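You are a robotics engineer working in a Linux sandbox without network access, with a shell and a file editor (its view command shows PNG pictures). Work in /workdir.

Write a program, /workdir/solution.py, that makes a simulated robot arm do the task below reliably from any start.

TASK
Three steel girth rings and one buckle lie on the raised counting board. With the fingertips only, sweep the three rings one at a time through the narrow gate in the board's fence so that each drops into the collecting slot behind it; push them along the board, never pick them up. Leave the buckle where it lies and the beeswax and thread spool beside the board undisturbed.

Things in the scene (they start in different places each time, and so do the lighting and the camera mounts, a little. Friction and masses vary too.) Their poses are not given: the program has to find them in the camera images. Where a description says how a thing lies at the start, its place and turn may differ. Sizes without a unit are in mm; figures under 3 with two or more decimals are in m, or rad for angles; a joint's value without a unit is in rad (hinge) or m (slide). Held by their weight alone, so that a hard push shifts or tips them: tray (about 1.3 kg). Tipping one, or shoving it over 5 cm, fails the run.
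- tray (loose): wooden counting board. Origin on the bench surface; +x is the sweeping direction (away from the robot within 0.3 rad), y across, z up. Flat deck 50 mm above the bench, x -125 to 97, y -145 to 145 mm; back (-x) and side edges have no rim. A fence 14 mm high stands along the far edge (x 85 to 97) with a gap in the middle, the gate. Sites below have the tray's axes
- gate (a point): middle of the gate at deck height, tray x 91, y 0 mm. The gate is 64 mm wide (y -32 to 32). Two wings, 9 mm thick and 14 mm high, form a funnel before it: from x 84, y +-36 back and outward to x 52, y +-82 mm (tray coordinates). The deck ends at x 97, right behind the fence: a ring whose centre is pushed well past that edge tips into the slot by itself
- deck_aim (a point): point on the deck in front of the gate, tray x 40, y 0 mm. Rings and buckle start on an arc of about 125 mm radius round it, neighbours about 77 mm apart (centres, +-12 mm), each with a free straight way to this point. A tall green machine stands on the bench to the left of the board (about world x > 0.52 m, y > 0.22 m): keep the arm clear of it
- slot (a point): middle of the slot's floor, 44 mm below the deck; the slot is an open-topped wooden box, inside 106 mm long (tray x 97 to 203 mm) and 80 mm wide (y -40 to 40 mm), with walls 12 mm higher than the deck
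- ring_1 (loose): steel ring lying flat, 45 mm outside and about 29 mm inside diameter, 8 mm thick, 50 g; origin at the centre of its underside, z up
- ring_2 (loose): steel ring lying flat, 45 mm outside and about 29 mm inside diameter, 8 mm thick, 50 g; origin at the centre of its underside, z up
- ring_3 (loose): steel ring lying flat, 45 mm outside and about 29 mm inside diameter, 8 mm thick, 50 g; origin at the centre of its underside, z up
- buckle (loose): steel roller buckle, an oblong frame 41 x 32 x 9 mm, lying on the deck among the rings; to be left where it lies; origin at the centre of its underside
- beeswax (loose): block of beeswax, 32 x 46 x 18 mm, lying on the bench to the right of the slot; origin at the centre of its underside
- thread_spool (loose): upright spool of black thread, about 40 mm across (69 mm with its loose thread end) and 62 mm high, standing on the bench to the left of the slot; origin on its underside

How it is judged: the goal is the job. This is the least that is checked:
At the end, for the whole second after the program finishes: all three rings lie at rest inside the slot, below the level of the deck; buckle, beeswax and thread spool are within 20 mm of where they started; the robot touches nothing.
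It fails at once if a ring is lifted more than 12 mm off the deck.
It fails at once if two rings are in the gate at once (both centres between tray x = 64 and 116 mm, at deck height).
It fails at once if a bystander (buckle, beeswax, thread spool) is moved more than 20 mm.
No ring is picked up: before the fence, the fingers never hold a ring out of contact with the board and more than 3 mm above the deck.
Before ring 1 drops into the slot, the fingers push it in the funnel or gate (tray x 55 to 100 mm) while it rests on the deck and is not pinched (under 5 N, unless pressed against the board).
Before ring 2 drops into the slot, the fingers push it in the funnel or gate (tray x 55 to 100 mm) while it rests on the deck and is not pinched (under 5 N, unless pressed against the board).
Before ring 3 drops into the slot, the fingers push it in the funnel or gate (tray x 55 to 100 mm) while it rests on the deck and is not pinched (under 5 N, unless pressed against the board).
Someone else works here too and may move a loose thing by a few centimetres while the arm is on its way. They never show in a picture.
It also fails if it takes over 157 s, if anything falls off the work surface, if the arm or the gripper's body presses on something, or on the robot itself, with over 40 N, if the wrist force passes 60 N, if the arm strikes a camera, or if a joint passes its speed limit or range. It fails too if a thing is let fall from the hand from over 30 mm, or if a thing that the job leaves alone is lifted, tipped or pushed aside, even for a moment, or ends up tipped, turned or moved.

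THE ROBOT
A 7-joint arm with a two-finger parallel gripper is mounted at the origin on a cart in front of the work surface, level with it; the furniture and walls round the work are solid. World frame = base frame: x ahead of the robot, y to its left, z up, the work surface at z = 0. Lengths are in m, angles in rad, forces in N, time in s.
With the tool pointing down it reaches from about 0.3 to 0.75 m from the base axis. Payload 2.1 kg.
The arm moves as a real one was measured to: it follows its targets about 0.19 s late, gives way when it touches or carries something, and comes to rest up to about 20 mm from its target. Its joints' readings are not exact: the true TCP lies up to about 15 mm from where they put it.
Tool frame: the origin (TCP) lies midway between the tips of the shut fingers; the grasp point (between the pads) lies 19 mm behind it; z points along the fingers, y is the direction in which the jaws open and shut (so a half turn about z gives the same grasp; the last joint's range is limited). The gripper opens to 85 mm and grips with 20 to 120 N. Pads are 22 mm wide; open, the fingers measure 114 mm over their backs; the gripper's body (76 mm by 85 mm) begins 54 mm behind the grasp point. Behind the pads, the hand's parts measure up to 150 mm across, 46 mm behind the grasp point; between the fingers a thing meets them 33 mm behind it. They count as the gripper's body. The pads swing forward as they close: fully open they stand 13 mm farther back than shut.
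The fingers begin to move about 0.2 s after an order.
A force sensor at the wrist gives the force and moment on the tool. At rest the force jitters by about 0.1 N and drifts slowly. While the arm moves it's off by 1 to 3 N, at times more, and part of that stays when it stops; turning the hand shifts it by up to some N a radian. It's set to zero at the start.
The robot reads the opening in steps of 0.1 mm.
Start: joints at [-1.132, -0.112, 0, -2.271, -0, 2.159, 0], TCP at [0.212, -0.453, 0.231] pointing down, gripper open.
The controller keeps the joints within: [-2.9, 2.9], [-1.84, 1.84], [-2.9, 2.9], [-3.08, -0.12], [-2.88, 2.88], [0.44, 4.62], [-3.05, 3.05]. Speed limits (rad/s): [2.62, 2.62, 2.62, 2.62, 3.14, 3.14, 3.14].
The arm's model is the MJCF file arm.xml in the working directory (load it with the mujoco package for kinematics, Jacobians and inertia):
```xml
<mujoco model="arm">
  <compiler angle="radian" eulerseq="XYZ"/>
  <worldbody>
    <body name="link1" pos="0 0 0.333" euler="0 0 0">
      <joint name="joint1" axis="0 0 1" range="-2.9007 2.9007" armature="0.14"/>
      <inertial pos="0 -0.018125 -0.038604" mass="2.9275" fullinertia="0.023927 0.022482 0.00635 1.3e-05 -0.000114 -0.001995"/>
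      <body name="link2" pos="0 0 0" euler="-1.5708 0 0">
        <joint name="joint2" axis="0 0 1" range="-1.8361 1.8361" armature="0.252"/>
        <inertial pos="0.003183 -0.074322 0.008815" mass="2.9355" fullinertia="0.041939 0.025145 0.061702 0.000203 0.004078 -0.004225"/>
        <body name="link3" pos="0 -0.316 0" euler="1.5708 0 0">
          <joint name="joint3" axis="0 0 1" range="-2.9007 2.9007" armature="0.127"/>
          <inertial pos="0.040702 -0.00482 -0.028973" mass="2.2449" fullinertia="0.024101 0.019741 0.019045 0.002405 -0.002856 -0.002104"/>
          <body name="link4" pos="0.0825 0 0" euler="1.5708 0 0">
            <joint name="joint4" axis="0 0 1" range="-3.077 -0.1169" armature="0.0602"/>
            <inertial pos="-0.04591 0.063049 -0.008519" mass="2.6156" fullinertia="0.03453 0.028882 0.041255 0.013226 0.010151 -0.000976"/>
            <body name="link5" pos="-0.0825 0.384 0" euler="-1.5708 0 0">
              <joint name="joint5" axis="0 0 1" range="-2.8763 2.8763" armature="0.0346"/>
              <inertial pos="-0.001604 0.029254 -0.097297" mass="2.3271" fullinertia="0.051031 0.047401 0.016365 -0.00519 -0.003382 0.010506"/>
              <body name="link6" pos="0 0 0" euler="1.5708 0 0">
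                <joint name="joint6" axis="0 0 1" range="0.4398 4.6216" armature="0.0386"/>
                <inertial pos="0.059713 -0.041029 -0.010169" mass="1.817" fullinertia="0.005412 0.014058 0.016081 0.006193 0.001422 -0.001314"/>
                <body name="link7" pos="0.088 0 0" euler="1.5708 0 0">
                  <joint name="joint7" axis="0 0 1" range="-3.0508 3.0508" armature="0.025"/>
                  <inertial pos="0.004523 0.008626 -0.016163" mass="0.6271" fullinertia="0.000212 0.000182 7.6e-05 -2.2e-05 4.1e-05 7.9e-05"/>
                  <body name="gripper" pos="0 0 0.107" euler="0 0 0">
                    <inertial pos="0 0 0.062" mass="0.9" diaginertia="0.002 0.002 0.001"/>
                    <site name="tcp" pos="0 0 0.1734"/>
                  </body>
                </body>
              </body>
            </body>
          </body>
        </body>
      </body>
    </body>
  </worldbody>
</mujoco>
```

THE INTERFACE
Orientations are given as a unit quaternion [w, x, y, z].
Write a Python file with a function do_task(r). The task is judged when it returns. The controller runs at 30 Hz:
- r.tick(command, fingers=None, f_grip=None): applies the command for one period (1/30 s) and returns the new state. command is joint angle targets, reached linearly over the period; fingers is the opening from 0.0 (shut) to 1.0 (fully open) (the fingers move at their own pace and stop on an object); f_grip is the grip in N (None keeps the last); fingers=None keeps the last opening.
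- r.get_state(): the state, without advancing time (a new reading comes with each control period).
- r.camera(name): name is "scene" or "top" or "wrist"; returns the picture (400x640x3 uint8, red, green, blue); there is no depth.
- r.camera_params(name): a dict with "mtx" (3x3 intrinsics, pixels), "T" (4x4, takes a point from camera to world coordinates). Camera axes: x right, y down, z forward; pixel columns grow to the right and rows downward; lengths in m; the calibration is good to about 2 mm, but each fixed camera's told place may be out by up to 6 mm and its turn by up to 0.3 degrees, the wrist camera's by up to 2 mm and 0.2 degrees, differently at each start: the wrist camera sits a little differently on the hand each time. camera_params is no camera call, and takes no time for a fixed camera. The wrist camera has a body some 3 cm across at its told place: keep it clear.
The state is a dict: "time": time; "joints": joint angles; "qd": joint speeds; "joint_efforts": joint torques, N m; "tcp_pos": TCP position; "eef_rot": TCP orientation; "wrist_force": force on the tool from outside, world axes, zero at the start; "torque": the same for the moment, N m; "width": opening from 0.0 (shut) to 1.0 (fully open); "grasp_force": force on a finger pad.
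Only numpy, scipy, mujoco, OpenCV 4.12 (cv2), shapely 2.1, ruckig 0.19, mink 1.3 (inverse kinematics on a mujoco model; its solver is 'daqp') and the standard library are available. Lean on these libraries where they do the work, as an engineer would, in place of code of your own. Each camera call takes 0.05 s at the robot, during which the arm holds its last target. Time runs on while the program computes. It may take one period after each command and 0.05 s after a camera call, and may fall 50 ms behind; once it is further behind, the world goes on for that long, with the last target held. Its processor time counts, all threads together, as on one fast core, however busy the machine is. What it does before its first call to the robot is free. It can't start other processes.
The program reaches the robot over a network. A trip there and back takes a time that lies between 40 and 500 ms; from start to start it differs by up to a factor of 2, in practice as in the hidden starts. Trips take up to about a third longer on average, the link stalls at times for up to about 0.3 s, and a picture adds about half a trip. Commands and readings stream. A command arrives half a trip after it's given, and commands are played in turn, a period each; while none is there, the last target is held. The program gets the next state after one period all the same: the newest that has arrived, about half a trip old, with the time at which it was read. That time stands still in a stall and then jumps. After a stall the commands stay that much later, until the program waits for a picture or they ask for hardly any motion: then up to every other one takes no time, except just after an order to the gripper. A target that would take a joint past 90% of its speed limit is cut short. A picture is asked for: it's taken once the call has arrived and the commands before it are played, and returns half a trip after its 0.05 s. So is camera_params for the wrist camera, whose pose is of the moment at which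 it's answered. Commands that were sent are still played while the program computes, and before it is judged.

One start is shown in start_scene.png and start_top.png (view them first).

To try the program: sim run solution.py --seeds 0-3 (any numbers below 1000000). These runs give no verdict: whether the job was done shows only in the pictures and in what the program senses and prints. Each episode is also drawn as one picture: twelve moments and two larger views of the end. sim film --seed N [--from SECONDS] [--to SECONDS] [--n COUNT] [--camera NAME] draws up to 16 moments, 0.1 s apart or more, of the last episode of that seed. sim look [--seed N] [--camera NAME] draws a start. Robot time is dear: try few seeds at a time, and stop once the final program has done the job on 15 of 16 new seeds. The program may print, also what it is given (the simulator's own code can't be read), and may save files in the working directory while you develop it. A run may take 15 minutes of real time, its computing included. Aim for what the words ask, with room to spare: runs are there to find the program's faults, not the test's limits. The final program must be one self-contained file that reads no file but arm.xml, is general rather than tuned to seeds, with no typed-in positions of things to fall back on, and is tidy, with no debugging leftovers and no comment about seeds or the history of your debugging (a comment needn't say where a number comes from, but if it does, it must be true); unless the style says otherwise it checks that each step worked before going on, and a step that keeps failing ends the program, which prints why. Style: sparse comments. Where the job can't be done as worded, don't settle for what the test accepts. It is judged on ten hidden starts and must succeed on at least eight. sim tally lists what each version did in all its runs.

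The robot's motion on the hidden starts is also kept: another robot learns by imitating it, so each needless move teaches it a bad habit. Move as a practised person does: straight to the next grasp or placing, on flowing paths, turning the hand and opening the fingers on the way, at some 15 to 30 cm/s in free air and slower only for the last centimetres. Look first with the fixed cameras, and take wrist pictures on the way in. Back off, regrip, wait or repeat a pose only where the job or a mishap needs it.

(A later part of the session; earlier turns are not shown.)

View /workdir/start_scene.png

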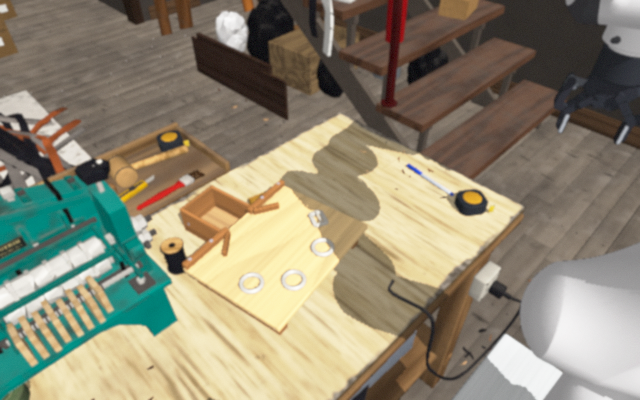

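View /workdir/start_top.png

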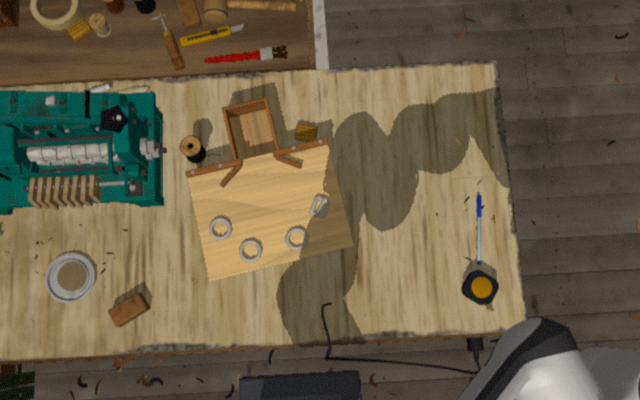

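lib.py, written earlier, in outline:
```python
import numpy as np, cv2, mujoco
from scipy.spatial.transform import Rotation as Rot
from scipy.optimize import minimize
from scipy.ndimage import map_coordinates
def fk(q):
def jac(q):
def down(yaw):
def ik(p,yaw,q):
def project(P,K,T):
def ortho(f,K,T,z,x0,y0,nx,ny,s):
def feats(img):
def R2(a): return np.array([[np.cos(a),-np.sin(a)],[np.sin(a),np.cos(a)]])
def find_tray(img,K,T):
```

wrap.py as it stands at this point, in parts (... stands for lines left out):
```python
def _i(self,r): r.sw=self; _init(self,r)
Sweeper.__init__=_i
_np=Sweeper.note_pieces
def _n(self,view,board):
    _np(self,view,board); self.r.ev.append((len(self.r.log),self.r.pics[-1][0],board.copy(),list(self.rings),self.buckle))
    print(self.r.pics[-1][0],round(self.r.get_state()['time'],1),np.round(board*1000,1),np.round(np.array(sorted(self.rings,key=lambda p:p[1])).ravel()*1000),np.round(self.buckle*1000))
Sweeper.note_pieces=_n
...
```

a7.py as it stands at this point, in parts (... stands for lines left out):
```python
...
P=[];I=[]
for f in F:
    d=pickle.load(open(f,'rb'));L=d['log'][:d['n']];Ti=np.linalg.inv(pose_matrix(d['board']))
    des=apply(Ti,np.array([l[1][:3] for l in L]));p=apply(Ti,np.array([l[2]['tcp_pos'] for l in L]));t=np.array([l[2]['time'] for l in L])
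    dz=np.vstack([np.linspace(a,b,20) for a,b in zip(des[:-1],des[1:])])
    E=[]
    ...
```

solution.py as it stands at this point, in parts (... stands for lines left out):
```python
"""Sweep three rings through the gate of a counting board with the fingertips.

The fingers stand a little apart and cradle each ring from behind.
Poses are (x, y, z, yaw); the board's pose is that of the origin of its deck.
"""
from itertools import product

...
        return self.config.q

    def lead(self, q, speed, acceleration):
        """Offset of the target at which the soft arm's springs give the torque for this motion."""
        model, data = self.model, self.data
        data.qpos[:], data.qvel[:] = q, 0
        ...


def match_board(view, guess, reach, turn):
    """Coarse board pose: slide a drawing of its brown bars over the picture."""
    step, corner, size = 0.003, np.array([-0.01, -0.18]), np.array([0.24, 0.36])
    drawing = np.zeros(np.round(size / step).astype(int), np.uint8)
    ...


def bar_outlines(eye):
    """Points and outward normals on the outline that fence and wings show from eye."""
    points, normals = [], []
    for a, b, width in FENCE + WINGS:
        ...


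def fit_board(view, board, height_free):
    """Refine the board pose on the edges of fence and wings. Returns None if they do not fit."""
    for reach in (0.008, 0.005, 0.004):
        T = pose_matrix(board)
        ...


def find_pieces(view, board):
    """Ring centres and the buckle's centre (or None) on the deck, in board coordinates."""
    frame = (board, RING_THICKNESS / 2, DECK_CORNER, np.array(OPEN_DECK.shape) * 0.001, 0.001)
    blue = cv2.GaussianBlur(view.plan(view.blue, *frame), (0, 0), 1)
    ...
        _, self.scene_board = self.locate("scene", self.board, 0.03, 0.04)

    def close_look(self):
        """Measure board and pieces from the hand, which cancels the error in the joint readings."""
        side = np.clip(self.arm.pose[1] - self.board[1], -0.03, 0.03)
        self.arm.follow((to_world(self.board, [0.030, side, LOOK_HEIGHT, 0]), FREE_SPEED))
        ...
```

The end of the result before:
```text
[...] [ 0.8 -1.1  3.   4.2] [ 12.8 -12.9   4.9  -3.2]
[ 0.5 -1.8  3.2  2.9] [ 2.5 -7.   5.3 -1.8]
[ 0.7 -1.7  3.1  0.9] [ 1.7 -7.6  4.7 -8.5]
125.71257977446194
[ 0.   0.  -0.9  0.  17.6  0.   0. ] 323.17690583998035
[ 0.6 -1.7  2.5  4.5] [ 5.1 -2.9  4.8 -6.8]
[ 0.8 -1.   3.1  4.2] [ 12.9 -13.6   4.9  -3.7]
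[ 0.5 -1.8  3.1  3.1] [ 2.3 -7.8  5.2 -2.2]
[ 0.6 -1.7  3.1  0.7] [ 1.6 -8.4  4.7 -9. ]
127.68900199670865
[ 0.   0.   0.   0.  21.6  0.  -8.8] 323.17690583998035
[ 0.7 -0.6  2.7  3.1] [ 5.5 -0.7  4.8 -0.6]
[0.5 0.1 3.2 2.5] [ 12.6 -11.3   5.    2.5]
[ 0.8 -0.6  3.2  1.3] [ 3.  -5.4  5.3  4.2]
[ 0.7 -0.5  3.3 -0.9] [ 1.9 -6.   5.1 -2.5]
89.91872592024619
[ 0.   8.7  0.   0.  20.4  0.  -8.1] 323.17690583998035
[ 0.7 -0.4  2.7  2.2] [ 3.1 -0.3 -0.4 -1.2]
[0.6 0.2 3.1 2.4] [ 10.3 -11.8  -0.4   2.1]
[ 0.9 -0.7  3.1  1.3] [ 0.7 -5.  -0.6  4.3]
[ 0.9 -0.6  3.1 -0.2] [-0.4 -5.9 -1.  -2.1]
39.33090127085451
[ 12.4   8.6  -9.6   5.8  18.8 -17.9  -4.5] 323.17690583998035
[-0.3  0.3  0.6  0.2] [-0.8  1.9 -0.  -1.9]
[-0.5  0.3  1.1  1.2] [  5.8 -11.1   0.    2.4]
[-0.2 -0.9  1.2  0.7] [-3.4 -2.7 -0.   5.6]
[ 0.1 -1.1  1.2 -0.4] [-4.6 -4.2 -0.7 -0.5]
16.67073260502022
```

```bash
cd /workdir; cat > a10.py <<'E'
from lib import *
import pickle,glob
np.set_printoptions(precision=3,suppress=True,linewidth=180)
exec(open('a5.py').read().split("A=[];Y=[]")[0])
A=[];Y=[]
for d in D:
  Q=np.array([l[0] for l in d['log']]);S=[l[1] for l in d['log']]
  u=np.arange(0,len(Q)-1,.02);Qf=np.array([np.interp(u,np.arange(len(Q)),Q[:,j]) for j in range(7)]).T
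  for i,s in enumerate(S):
    K,Dm,J=KD(s['joints']);v=s['qd']
    if abs(v).max()<.1: continue
    qc=s['joints']+np.linalg.solve(K,s['joint_efforts']-grav(s['joints'],v)+Dm@v+[0,.05,0,.1,0,.04,.04])
    w=slice(max(0,(i-35)*50),i*50+1);k=np.argmin(((Qf[w]-qc)**2).sum(1));tg=Qf[w][min(k+3,len(Qf[w])-1)]-Qf[w][max(k-3,0)]
    if np.linalg.norm(tg)<1e-5: continue
    tg/=np.linalg.norm(tg);P=np.eye(7)-np.outer(tg,tg);x=J@v
    A.append(P@np.linalg.solve(K,np.c_[J[:3].T@x[:3],J[3:].T@x[3:],np.diag(v)]));Y.append(P@(Qf[w][k]-qc))
A=np.vstack(A);Y=np.hstack(Y);D0=np.array([37,2,4,6,5,5,3,2,1])
w=np.linalg.lstsq(np.vstack([A,np.diag(.01/D0)]),np.r_[Y,np.zeros(9)],rcond=None)[0];print(D0+w,Y.std(),(A@w-Y).std())
E
python a10.py
```

```text
[40.106  2.107  4.723  6.876  5.11   5.826  2.867  2.134  1.013] 0.0018550318604837381 0.0007445803450327015
```

```bash
cd /workdir; cat > solution.py <<'E'
"""Sweep three rings through the gate of a counting board with the fingertips.

The fingers stand a little apart and cradle each ring from behind.
Poses are (x, y, z, yaw). Board coordinates are the tray's, with z = 0 on the deck.
"""
from itertools import product

import cv2
import mink
import mujoco
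import numpy as np
import shapely
from scipy.ndimage import convolve1d, gaussian_filter1d, map_coordinates
from scipy.optimize import least_squares
from scipy.signal.windows import hann
from scipy.spatial.transform import Rotation

cv2.setNumThreads(1)
DT = 1 / 30
UP = np.array([0, 0, 1.0, 0])

# Board and pieces; a bar is (inner end, outer end, width)
DECK_HEIGHT, BAR_HEIGHT = 0.050, 0.014
DECK = shapely.box(-0.125, -0.145, 0.097, 0.145)
FENCE = [((0.091, s * 0.032), (0.091, s * 0.145), 0.012) for s in (1, -1)]
WINGS = [((0.084, s * 0.036), (0.052, s * 0.082), 0.009) for s in (1, -1)]
SLOT_WALLS = [((0.097, s * 0.043), (0.206, s * 0.043), 0.006) for s in (1, -1)]
BAR_SHAPES = [shapely.LineString([a, b]).buffer(w / 2, cap_style="flat")
              for a, b, w in FENCE + WINGS + SLOT_WALLS]
BARRIER = shapely.union_all(BAR_SHAPES)
DECK_GRID = np.moveaxis(np.indices((260, 330)), 0, -1) * 0.001 + [-0.145, -0.165]
OPEN_DECK = shapely.contains_xy(DECK.buffer(-0.004) - BARRIER.buffer(0.009), *np.moveaxis(DECK_GRID, -1, 0))
RING_COUNT, RING_RADIUS, RING_THICKNESS, BUCKLE_RADIUS = 3, 0.0225, 0.008, 0.026

# World coordinates
SEARCH_CENTRE, SEARCH_REACH = np.array([0.53, -0.05, DECK_HEIGHT, 0]), 0.27
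MACHINE = shapely.box(0.52, 0.22, 1.5, 1.0)

# Hand and motion
GAP, FULL_OPENING = 0.022, 0.085
PAD_HALF_WIDTH, PAD_THICKNESS, CAMERA_BEHIND = 0.011, 0.010, 0.067
CRADLE = PAD_HALF_WIDTH + np.sqrt(RING_RADIUS**2 - (GAP / 2)**2)  # TCP to ring centre
RUN_UP = 0.013
SWEEP_HEIGHT, CLEAR_HEIGHT, LOOK_HEIGHT = 0.002, 0.045, 0.170
FREE_SPEED, LANDING_SPEED, SWEEP_SPEED, EXIT_SPEED, TURN_SPEED = 0.27, 0.05, 0.13, 0.17, 1.3
FORCE_LIMIT = 8.0
MAX_MISSES = 3

# The arm's calibration: true minus read joint angles, then springs, dampers and friction
JOINT_OFFSET = np.array([12.4, 8.6, -9.6, 5.8, 18.8, -17.9, -4.5]) / 1000
JOINT_K = np.diag([40, 30, 50, 25, 35, 25, 10])
JOINT_D = np.diag([4.9, 7.0, 5.1, 5.9, 2.9, 2.0, 1.05])
FLANGE_K = np.diag([400] * 3 + [15] * 3)
FLANGE_D = np.diag([40] * 3 + [2.1] * 3)
FRICTION = np.array([0.77, 0.58, 0, 0.92, 0, 0.77, 0.44])
FRICTION_PER_LOAD = np.array([0, 0.015, 0, 0, 0, 0, 0])
BIAS = np.array([0, -1.38, 0, -0.90, 0, -0.02, 0.04])
BIAS_PER_LOAD = np.array([0, 0.023, 0, 0.076, 0, 0, 0])


class Failure(Exception):
    pass


def unit(angle):
    return np.stack([np.cos(angle), np.sin(angle)], axis=-1)


def matrix(position, rotation):
    T = np.eye(4)
    T[:3, :3], T[:3, 3] = rotation, position
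    return T


def pose_matrix(pose):
    return matrix(pose[:3], Rotation.from_euler("z", pose[3]).as_matrix())


def apply(T, points):
    return points @ T[:3, :3].T + T[:3, 3]


def to_world(board, poses):
    poses = np.asarray(poses, float)
    return np.concatenate([apply(pose_matrix(board), poses[..., :3]), poses[..., 3:] + board[3]], axis=-1)


def bezier(a, b, c, d):
    u = np.linspace(0, 1, 30)[:, None]
    return (1 - u)**3 * a + 3 * u * (1 - u)**2 * b + 3 * u**2 * (1 - u) * c + u**3 * d


class Arm:
    def __init__(self, r):
        self.r = r
        self.model = mujoco.MjModel.from_xml_path("arm.xml")
        self.data = mujoco.MjData(self.model)
        self.config = mink.Configuration(self.model)
        self.task = mink.FrameTask("tcp", "site", position_cost=1.0, orientation_cost=0.3)
        self.posture = mink.PostureTask(self.model, cost=[0, 0, 0.1, 0, 0, 0, 0])
        self.limits = [mink.ConfigurationLimit(self.model)]
        state = r.get_state()
        self.command = state["joints"]
        self.config.update(state["joints"] + JOINT_OFFSET)
        self.posture.set_target_from_configuration(self.config)
        hand = self.hand(state)
        self.pose = np.r_[hand[:3, 3], np.arctan2(hand[1, 0], hand[0, 0])]

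    def hand(self, state):
        self.data.qpos[:] = state["joints"] + JOINT_OFFSET
        mujoco.mj_kinematics(self.model, self.data)
        return matrix(self.data.site("tcp").xpos, self.data.site("tcp").xmat.reshape(3, 3))

    def solve(self, pose):
        down = mink.SO3.from_rpy_radians(np.pi, 0, pose[3])
        self.task.set_target(mink.SE3.from_rotation_and_translation(down, pose[:3]))
        for _ in range(2):
            step = mink.solve_ik(self.config, [self.task, self.posture], DT, "daqp",
                                 damping=1e-8, limits=self.limits)
            self.config.integrate_inplace(step, DT)
        return self.config.q - JOINT_OFFSET

    def lead(self, q, speed, acceleration):
        """Offset of the target at which the soft arm's springs give the torque for this motion."""
        model, data = self.model, self.data
        data.qpos[:] = q
        mujoco.mj_forward(model, data)
        J, torque = np.zeros((6, 7)), np.zeros(7)
        mujoco.mj_jacBody(model, data, J[:3], J[3:], model.body("gripper").id)
        mujoco.mj_mulM(model, data, torque, acceleration)
        load = data.qfrc_bias
        torque += (JOINT_D + J.T @ FLANGE_D @ J) @ speed + BIAS + BIAS_PER_LOAD * load
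        torque += (FRICTION + FRICTION_PER_LOAD * abs(load)) * np.tanh(speed / 0.015)
        return np.linalg.solve(JOINT_K + J.T @ FLANGE_K @ J, torque)

    def follow(self, *legs, force_limit=np.inf):
        """Flow through legs of (poses, speeds). Returns False if a lasting force stopped the move."""
        poses = np.vstack([self.pose] + [p for p, _ in legs])
        speeds = np.concatenate([np.broadcast_to(v, len(np.atleast_2d(p))) for p, v in legs])
        steps = np.diff(poses, axis=0)
        times = np.maximum(np.linalg.norm(steps[:, :3], axis=1) / speeds, abs(steps[:, 3]) / TURN_SPEED)
        times = np.r_[0, np.cumsum(times + 1e-6)]
        ticks = np.arange(-5 * DT, times[-1] + 7 * DT, DT)
        track = np.column_stack([np.interp(ticks, times, column) for column in poses.T])
        track = convolve1d(track, hann(13) / hann(13).sum(), axis=0, mode="nearest")

        rest_force, pressed_since = self.r.get_state()["wrist_force"], None
        before = now = self.solve(track[0])
        for pose, ahead in zip(track, np.vstack([track[1:], track[-1]])):
            after = self.solve(ahead)
            self.command = now + self.lead(now, (after - before) / (2 * DT), (after - 2 * now + before) / DT**2)
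            self.pose, before, now = pose, now, after
            state = self.r.tick(self.command, fingers=GAP / FULL_OPENING)
            if np.linalg.norm(state["wrist_force"] - rest_force) < force_limit:
                pressed_since = None
            elif pressed_since is None:
                pressed_since = state["time"]
            elif state["time"] - pressed_since > 0.06:
                return False
        return True

    def hand_at_rest(self):
        state = self.r.get_state()
        for _ in range(45):
            if abs(state["qd"]).max() < 0.02:
                break
            state = self.r.tick(self.command)
        return self.hand(state)


class View:
    """A picture as two colour ratios that shadows hardly change, with the fingers masked out."""

    def __init__(self, image, K, T, hand):
        self.K, self.T = K, T
        r, g, b = cv2.split(cv2.log(image.astype(np.float32) + 8))
        self.red, self.blue = r - g, b - (r + g) / 2
        self.free = np.ones(image.shape[:2], np.float32)
        tip, knuckle, palm = (0.001, 0.0115, 0.019), (-0.036, 0.0125, 0.027), (-0.075, 0.019, 0.062)
        for side, sections in product((1, -1), ((tip, knuckle), (knuckle, palm))):
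            corners = [(x, side * y, z) for z, half_width, back in sections
                       for x in (-half_width, half_width) for y in (GAP / 2 - 0.001, back)]
            pixels = self.project(apply(hand, np.array(corners)))
            cv2.fillConvexPoly(self.free, cv2.convexHull(pixels.round().astype(np.int32)), 0)
        self.free = cv2.erode(self.free, np.ones((7, 7), np.uint8))

    def project(self, points):
        u = apply(np.linalg.inv(self.T), points) @ self.K.T
        return u[..., :2] / u[..., 2:]

    def sample(self, layer, points):
        return map_coordinates(layer, np.moveaxis(self.project(points)[..., ::-1], -1, 0), order=1)

    def from_above(self, layer, pose, height, corner, size, step):
        """The layer laid onto a level plane in the frame of pose: rows along x, columns along y."""
        grid = np.array([[0, step, corner[0]], [step, 0, corner[1]], [0, 0, height], [0, 0, 1]])
        H = self.K @ (np.linalg.inv(self.T) @ pose_matrix(pose))[:3] @ grid
        shape = (round(size[1] / step), round(size[0] / step))
        return cv2.warpPerspective(layer, H, shape, flags=cv2.INTER_LINEAR | cv2.WARP_INVERSE_MAP)


def match_board(view, guess, reach, turn):
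    """Coarse board pose: slide a drawing of its brown bars over the picture."""
    step, corner, size = 0.003, np.array([-0.01, -0.18]), np.array([0.24, 0.36])
    drawing = np.zeros(np.round(size / step).astype(int), np.uint8)
    for bar in BAR_SHAPES:
        outline = (shapely.get_coordinates(bar) - corner)[:, ::-1] / step
        cv2.fillPoly(drawing, [(outline * 16).astype(np.int32)], 255, cv2.LINE_AA, shift=4)
    drawing = drawing.astype(np.float32) / 255
    drawing -= cv2.GaussianBlur(drawing, (0, 0), 3)
    red = np.clip(view.red, 0.1, 0.6)
    matches = []
    for yaw in np.arange(-turn, turn + 0.01, 0.04):
        pose = guess + [0, 0, 0, yaw]
        frame = (pose, BAR_HEIGHT / 2, corner - reach, size + 2 * reach, step)
        plan, free = view.from_above(red, *frame), view.from_above(view.free, *frame)
        plan -= cv2.GaussianBlur(plan * free, (0, 0), 3) / (cv2.GaussianBlur(free, (0, 0), 3) + 1e-3)
        visible = np.maximum(cv2.matchTemplate(free, drawing**2, cv2.TM_CCORR), 0.4 * (drawing**2).sum())
        scores = cv2.matchTemplate(plan * free, drawing, cv2.TM_CCORR) / np.sqrt(visible)
        _, score, _, (column, row) = cv2.minMaxLoc(scores)
        matches.append((score, to_world(pose, [row * step - reach, column * step - reach, 0, 0])))
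    return max(matches, key=lambda match: match[0])[1]


def bar_outlines(eye):
    """Points and outward normals on the outline that fence and wings show from eye."""
    points, normals = [], []
    for a, b, width in FENCE + WINGS:
        a, b = np.array(a), np.array(b)
        along = (b - a) / np.linalg.norm(b - a)
        across = np.array([-along[1], along[0]])
        for side in (across, -across):
            points += list(np.linspace(a + 0.35 * (b - a), b - 0.003 * along, 16) + side * width / 2)
            normals += [side] * 16
        points += list(b + np.linspace(-0.25, 0.25, 6)[:, None] * width * across)
        normals += [along] * 6
    points, normals = np.array(points), np.array(normals)
    facing = ((eye[:2] - points) * normals).sum(axis=1) > 0
    return np.c_[points, np.where(facing, 0, BAR_HEIGHT)], np.c_[normals, np.zeros(len(points))]


def fit_board(view, board, height_free):
    """Refine the board pose on the edges of fence and wings. Returns None if they do not fit."""
    unknowns = [0, 1, 2, 3, 4] if height_free else [0, 1, 3, 4]  # x, y, z, yaw, thinning by blur
    for reach in (0.008, 0.005, 0.004):
        T = pose_matrix(board)
        eye = apply(np.linalg.inv(T), view.T[:3, 3])
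        points, normals = bar_outlines(eye)
        offsets = np.arange(-reach, reach + 1e-6, 0.00025)
        probes = apply(T, points[:, None] + offsets[:, None] * normals[:, None])
        drop = -gaussian_filter1d(view.sample(view.red, probes), 4, axis=1, order=1, mode="nearest")
        seen = (view.sample(view.free, probes).min(axis=1) > 0.99) & (drop.max(axis=1) > 0.0035)
        if seen.sum() < 40:
            return None
        points, normals, found = points[seen], normals[seen], offsets[drop[seen].argmax(axis=1)]
        spread = ((points - eye) * normals).sum(axis=1) / (eye[2] - points[:, 2])
        turn = np.cross(points, normals)[:, 2]
        A = np.c_[normals[:, :2], spread, turn, np.ones(len(found))][:, unknowns]
        fit = least_squares(lambda x: A @ x - found, np.zeros(len(unknowns)), jac=lambda x: A.copy(),
                            loss="soft_l1", f_scale=0.0004)
        change = np.zeros(5)
        change[unknowns] = fit.x
        board = to_world(board, change[:4])
    pixel = np.linalg.norm(eye) / view.K[0, 0]
    good = abs(fit.fun) < 0.001 + 0.6 * pixel
    on_wing = abs(normals[:, 0] * normals[:, 1]) > 0.1
    wings_fit = all((good & on_wing & (side * points[:, 1] > 0)).sum() >= 8 for side in (1, -1))
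    return board if wings_fit and good.mean() > 0.7 else None


def find_pieces(view, board):
    """Ring centres and the buckle's centre (or None) on the deck, in board coordinates."""
    frame = (board, RING_THICKNESS / 2, DECK_GRID[0, 0], np.array(OPEN_DECK.shape) * 0.001, 0.001)
    blue = cv2.GaussianBlur(view.from_above(view.blue, *frame), (0, 0), 1)
    seen = (view.from_above(view.free, *frame) > 0.99) & OPEN_DECK
    wood = cv2.morphologyEx(np.where(seen, blue, 0), cv2.MORPH_OPEN, np.ones((35, 35), np.uint8))
    steel = np.clip((blue - wood) / np.maximum(-wood, 0.2), 0, 1) * seen

    def annulus_mean(inner_mm, outer_mm, least_cover):
        radius = np.hypot(*np.mgrid[-outer_mm:outer_mm + 1, -outer_mm:outer_mm + 1])
        kernel = ((radius >= inner_mm) & (radius <= outer_mm)).astype(np.float32)
        cover = np.maximum(cv2.filter2D(seen.astype(np.float32), -1, kernel), least_cover * kernel.sum())
        return lambda layer: cv2.filter2D(layer, -1, kernel) / cover

    def peak(score):
        index = np.unravel_index(score.argmax(), score.shape)
        return score[index], DECK_GRID[index]

    rim, hole, surround = annulus_mean(16, 21, 0.5), annulus_mean(0, 11, 0.2), annulus_mean(26, 29, 0.2)
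    rings = []
    while len(rings) < RING_COUNT:
        value, centre = peak(rim(steel) - 1.3 * hole(steel) - 0.5 * surround(steel))
        if value < 0.33:
            break
        rings.append(centre)
        steel[np.linalg.norm(DECK_GRID - centre, axis=-1) < RING_RADIUS + 0.002] = 0
    value, centre = peak(annulus_mean(0, 22, 0.7)(steel))
    return rings, centre if value > 0.3 else None


def ring_route(ring, turn, lead_in, lead_out):
    """The ring's centres on a curve to the gate and through it, and the hand's track (x, y, yaw)."""
    mouth = np.array([max(0.070, ring[0] + 0.010), 0.0])
    aim = mouth - [min(0.030, 0.5 * (mouth[0] - ring[0])), 0]
    heading = np.arctan2(*(aim - ring)[::-1]) + turn
    span = np.linalg.norm(mouth - ring)
    curve = bezier(ring, ring + lead_in * span * unit(heading), mouth - [lead_out * span, 0], mouth)
    centres = np.vstack([curve, np.linspace(mouth, [0.125, 0], 9)[1:]])
    tangents = np.gradient(centres, axis=0)
    yaws = np.unwrap(np.arctan2(tangents[:, 1], tangents[:, 0]))
    track = np.c_[centres - CRADLE * unit(yaws), yaws]
    return centres, np.vstack([track[0] - np.r_[RUN_UP * unit(yaws[0]), 0], track])


def crowding(board, centres, track, other_rings, buckle):
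    """Penalty for the room that ring and hand lack along a route; infinite if it is blocked."""
    hand, ahead, across = track[:, :2], unit(track[:, 2]), unit(track[:, 2] + np.pi / 2)
    pads = np.vstack([hand + x * ahead + y * (GAP + PAD_THICKNESS) / 2 * across
                      for x in (-0.006, 0.006) for y in (-1, 1)])
    ring_way, pad_way = shapely.multipoints(centres[2:]), shapely.multipoints(pads)

    def room(shape):
        return min(shape.distance(ring_way) - RING_RADIUS, shape.distance(pad_way) - 0.007)

    to_buckle, to_bars = room(shapely.Point(buckle)) - BUCKLE_RADIUS, room(BARRIER)
    if to_buckle < 0.002 or to_bars < -0.005:
        return np.inf
    camera = np.c_[hand - CAMERA_BEHIND * ahead, np.zeros(len(hand))]
    to_machine = MACHINE.distance(shapely.multipoints(apply(pose_matrix(board), camera)[:, :2]))
    lacks = [(3, 0.016 - to_buckle), (3, 0.008 - to_bars), (1, 0.040 - to_machine),
             (0.1, DECK.distance(shapely.Point(hand[0])) - 0.005)]
    lacks += [(1, 0.012 + RING_RADIUS - room(shapely.Point(ring))) for ring in other_rings]
    return 1000 * sum(weight * max(0, lack)**2 for weight, lack in lacks)


def plan_sweep(board, rings, buckle):
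    """The hand's track for the ring that has the shortest, straightest way with room to spare."""
    routes = []
    for i, turn, lead_in, lead_out in product(range(len(rings)), np.linspace(-1.2, 1.2, 13), (0.3, 0.6), (0.25, 0.5)):
        centres, track = ring_route(rings[i], turn, lead_in, lead_out)
        steps = np.diff(track, axis=0)
        effort = np.linalg.norm(steps[:, :2], axis=1).sum() + 0.03 * abs(steps[:, 2]).sum()
        routes.append((effort, centres, track, rings[:i] + rings[i + 1:]))
    best_cost, best = np.inf, None
    for effort, centres, track, others in sorted(routes, key=lambda route: route[0]):
        if effort >= best_cost:
            break
        cost = effort + crowding(board, centres, track, others, buckle)
        if cost < best_cost:
            best_cost, best = cost, track
    if best is None:
        raise Failure("no ring has a way to the gate that is clear of buckle and fence")
    return best


class Sweeper:
    def __init__(self, r):
        self.r = r
        self.arm = Arm(r)
        self.cameras = {name: r.camera_params(name) for name in ("top", "scene", "wrist")}
        state = r.get_state()
        hand = matrix(state["tcp_pos"], Rotation.from_quat(state["eef_rot"], scalar_first=True).as_matrix())
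        self.wrist_mount = np.linalg.inv(hand) @ self.cameras["wrist"]["T"]
        self.board = self.scene_board = self.buckle = None
        self.rings = []

    def locate(self, name, guess, reach, turn):
        """A picture, and the board's pose according to that camera (None if not found)."""
        on_hand = name == "wrist"
        guess = guess if on_hand else np.r_[guess[:2], DECK_HEIGHT, guess[3]]
        for _ in range(2):
            image = self.r.camera(name)
            hand = self.arm.hand_at_rest()
            T = hand @ self.wrist_mount if on_hand else self.cameras[name]["T"]
            view = View(image, self.cameras[name]["mtx"], T, hand)
            board = fit_board(view, match_board(view, guess, reach, turn), height_free=on_hand)
            if board is not None:
                break
        return view, board

    def note_pieces(self, view, board, tolerance=0.0):
        """Update the pieces; one seen within tolerance of a known place keeps that place."""
        def keep(piece, known):
            return next((k for k in known if k is not None and np.linalg.norm(k - piece) < tolerance), piece)

        rings, buckle = find_pieces(view, board)
        self.rings = [keep(ring, self.rings) for ring in rings]
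        if buckle is not None:
            self.buckle = keep(buckle, [self.buckle])

    def first_look(self):
        view, self.board = self.locate("top", SEARCH_CENTRE, SEARCH_REACH, 0.4)
        if self.board is None:
            raise Failure("the board was not found in the top picture")
        self.note_pieces(view, self.board)
        _, self.scene_board = self.locate("scene", self.board, 0.03, 0.04)

    def close_look(self, least_rings):
        """Measure board and pieces from the hand, which cancels the error in the joint readings."""
        for attempt in range(3):
            self.arm.follow((to_world(self.board, [0.030, 0, LOOK_HEIGHT + 0.035 * attempt, 0]), FREE_SPEED))
            view, board = self.locate("wrist", self.board, 0.06, 0.2)
            if board is None:
                continue
            shift, self.board = np.linalg.norm(board[:2] - self.board[:2]), board
            self.note_pieces(view, board)
            if shift < 0.03 and len(self.rings) >= least_rings and self.buckle is not None:
                return
        raise Failure(f"the wrist camera did not find the board, the buckle and {least_rings} ring(s)")

    def scene_shows(self, count):
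        """Whether the scene camera sees the board where it was, with this many rings left on it."""
        view, board = self.locate("scene", self.board, 0.045, 0)
        before, self.scene_board = self.scene_board, board
        if board is None or before is None or abs((board - before) * [1, 1, 0, 0.15]).max() > 0.005:
            return False
        self.note_pieces(view, board, tolerance=0.006)
        return len(self.rings) == count

    def sweep(self, track, height):
        """Land behind the ring, push it through the gate and rise. Returns False if something blocks."""
        # Stay a little higher until the pads are over the deck, so that they cannot catch its edge
        off_deck = shapely.distance(DECK, shapely.points(track[:, :2])) > 0.002
        level = to_world(self.board, np.c_[track[:, :2], height + 0.003 * off_deck, track[:, 2]])
        start, hover = self.arm.pose, level[0] + 0.020 * UP
        approach = bezier(start, start + (hover - start) * [0.5, 0.5, 0.2, 0.6], hover + 0.025 * UP, hover)
        if self.arm.follow((approach, np.interp(np.arange(len(approach)), [20, 29], [FREE_SPEED, 0.10])),
                           (level[0] + 0.006 * UP, 0.08),
                           (level[:2], LANDING_SPEED),
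                           (level[2:], np.interp(track[2:, 0], [0.0, 0.04], [SWEEP_SPEED, EXIT_SPEED])),
                           (to_world(self.board, [0.115, 0, CLEAR_HEIGHT, 0]), EXIT_SPEED),
                           force_limit=FORCE_LIMIT):
            return True
        stuck = np.r_[self.arm.hand(self.r.get_state())[:3, 3], self.arm.pose[3]]
        self.arm.follow((np.array([stuck + 0.015 * UP, stuck + CLEAR_HEIGHT * UP]), FREE_SPEED))
        return False

    def run(self):
        self.first_look()
        self.close_look(RING_COUNT)
        height, misses = SWEEP_HEIGHT, 0
        while self.rings:
            count = len(self.rings)
            free = self.sweep(plan_sweep(self.board, self.rings, self.buckle), height)
            if free and self.scene_shows(count - 1):
                continue
            self.close_look(count - 1)
            if len(self.rings) >= count:
                misses += 1
                reason = "the ring stayed on the deck" if free else "the hand was blocked"
                if misses > MAX_MISSES:
                    raise Failure(f"{misses} sweeps failed; in the last one {reason}")
                print(f"Sweeping again: {reason}.")
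                height += -0.001 if free else 0.001


def do_task(r):
    try:
        Sweeper(r).run()
        print("All three rings have left the deck through the gate.")
    except Failure as failure:
        print(f"Stopped: {failure}.")
E
sed -i 's/def _n(self,view,board):/def _n(self,view,board,**k):/; s/_np(self,view,board);/_np(self,view,board,**k);/; s/round((s\[.tcp_pos.\]\[2\]-b\[2\])/round((a.hand(s)[2,3]-b[2])/' wrap.py
sed -i "s/p=apply(Ti,np.array(\[l\[2\]\['tcp_pos'\] for l in L\]))/p=apply(Ti,np.array([lib.fk(l[2]['joints']+JOINT_OFFSET)[:3,3] for l in L]))/; s/^import pickle/import lib,pickle/" a7.py
cat solution.py wrap.py > test.py; sim run test.py --seeds 4-9 | grep -v picture; python a7.py 6
```

View /workdir/p.png

View /workdir/m_w.png

```text
seed 4: ran (27.0 s, 0.23 s of it while the program computed)
  peaks (forces smoothed over 0.04 s; joint_speed as a share of its limit): {'wrist_N': 7.06, 'joint_speed': 0.48}
  printed:
    top 1.2 [ 531.8    0.9   50.  -256.5] [-79. -35. -74.  40.  -1. 104.] [-27. -95.]
    wrist 5.4 [ 537.7   -3.    48.4 -248.6] [-80. -35. -74.  40.  -1. 104.] [-27. -96.]
    scene 10.0 [ 538.6    0.    50.  -248.6] [-80. -35.  -1. 104.] [-27. -96.]
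    scene 14.7 [ 5.386e+02 -1.000e-01  5.000e+01 -2.485e+02] [ -1. 104.] [-27. -96.]
    scene 19.7 [ 5.388e+02 -1.000e-01  5.000e+01 -2.472e+02] [] [-27. -96.]
    All three rings have left the deck through the gate.
    touch 0.03 1.9 [-2.1 -0.5  6.5]
seed 5: ran (25.49 s, 0.23 s of it while the program computed)
  peaks (forces smoothed over 0.04 s; joint_speed as a share of its limit): {'wrist_N': 8.06, 'joint_speed': 0.52}
  printed:
    top 1.2 [ 516.8  -94.8   50.  -133.1] [-42. -98. -81.  43. -23.  99.] [-80. -33.]
    wrist 4.9 [ 516.8  -96.7   48.9 -130.4] [-43. -98. -82.  44. -23. 100.] [-80. -33.]
    scene 9.3 [ 524.4  -95.4   50.  -124.2] [-43. -98. -23. 100.] [-80. -33.]
    scene 14.0 [ 524.3  -95.7   50.  -122.1] [-43. -98.] [-80. -33.]
    scene 18.6 [ 524.2  -95.7   50.  -121.1] [] [-80. -33.]
    All three rings have left the deck through the gate.
    touch 0.03 1.3 [-4.7  0.1  6.8]
seed 6: ran (24.27 s, 0.2 s of it while the program computed)
  peaks (forces smoothed over 0.04 s; joint_speed as a share of its limit): {'wrist_N': 7.11, 'joint_speed': 0.53}
  printed:
    top 0.8 [ 572.2 -124.    50.   -73.6] [ -61. -111.   11.  -24.  -81.   36.] [-28. 103.]
    wrist 4.5 [ 570.2 -125.4   51.6  -73.6] [ -61. -111.   12.  -24.  -79.   37.] [-27. 103.]
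    scene 8.0 [ 578.6 -122.3   50.   -76.5] [ -61. -111.  -79.   37.] [-27. 103.]
    scene 12.4 [ 578.6 -122.4   50.   -79.4] [ -61. -111.] [-27. 103.]
    scene 17.4 [ 578.2 -122.3   50.   -81.8] [] [-27. 103.]
    All three rings have left the deck through the gate.
    touch 0.03 -1.2 [-2.8 -0.1  4.1]
seed 7: ran (24.16 s, 0.22 s of it while the program computed)
  peaks (forces smoothed over 0.04 s; joint_speed as a share of its limit): {'wrist_N': 7.04, 'joint_speed': 0.48}
  printed:
    top 1.0 [ 529.9   54.2   50.  -162.2] [-11. -56. -82. -40.  18.  24.] [-76.  39.]
    wrist 4.9 [ 529.1   50.5   50.3 -163.7] [-11. -56. -82. -39.  17.  24.] [-76.  39.]
    scene 8.7 [ 520.1   57.2   50.  -168.1] [-11. -56. -82. -39.] [-76.  39.]
    scene 12.9 [ 520.1   56.8   50.  -170.4] [-82. -39.] [-76.  39.]
    scene 17.3 [ 520.1   57.2   50.  -169.5] [] [-76.  39.]
    All three rings have left the deck through the gate.
    touch 0.03 -0.1 [-2.7  0.2  5. ]
seed 8: ran (23.99 s, 0.21 s of it while the program computed)
  peaks (forces smoothed over 0.04 s; joint_speed as a share of its limit): {'wrist_N': 7.76, 'joint_speed': 0.51}
  printed:
    top 0.9 [521.3 -36.3  50.  171.4] [-31. -93. -84. -43.   8.  -8.] [-85.  39.]
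    wrist 4.7 [522.2 -37.2  50.3 169.8] [-30. -93. -83. -43.   9.  -8.] [-84.  39.]
    scene 8.1 [529.3 -36.8  50.  174.3] [-30. -93. -83. -43.] [-84.  39.]
    scene 12.7 [529.3 -36.9  50.  176.8] [-30. -93.] [-84.  39.]
    scene 17.1 [529.2 -36.8  50.  175.1] [] [-84.  39.]
    All three rings have left the deck through the gate.
    touch 0.03 -0.1 [-2.   0.2  6.6]
seed 9: ran (26.86 s, 0.2 s of it while the program computed)
  peaks (forces smoothed over 0.04 s; joint_speed as a share of its limit): {'wrist_N': 6.07, 'joint_speed': 0.5}
  printed:
    top 1.4 [ 569.  -109.5   50.   163.2] [-21. -73. -85. -35. -70.  40.] [-31. 106.]
    wrist 5.6 [ 561.2 -114.3   54.1  168.3] [-21. -72. -85. -34. -70.  40.] [-30. 106.]
    scene 10.1 [ 559.3 -108.9   50.   162.6] [-85. -34. -70.  40.] [-30. 106.]
    scene 14.7 [ 559.4 -109.3   50.   161. ] [-85. -34.] [-30. 106.]
    scene 19.4 [ 559.4 -109.4   50.   161.9] [] [-30. 106.]
    All three rings have left the deck through the gate.
    touch 0.03 -3.7 [-2.3  1.2  3.3]
6 run
```

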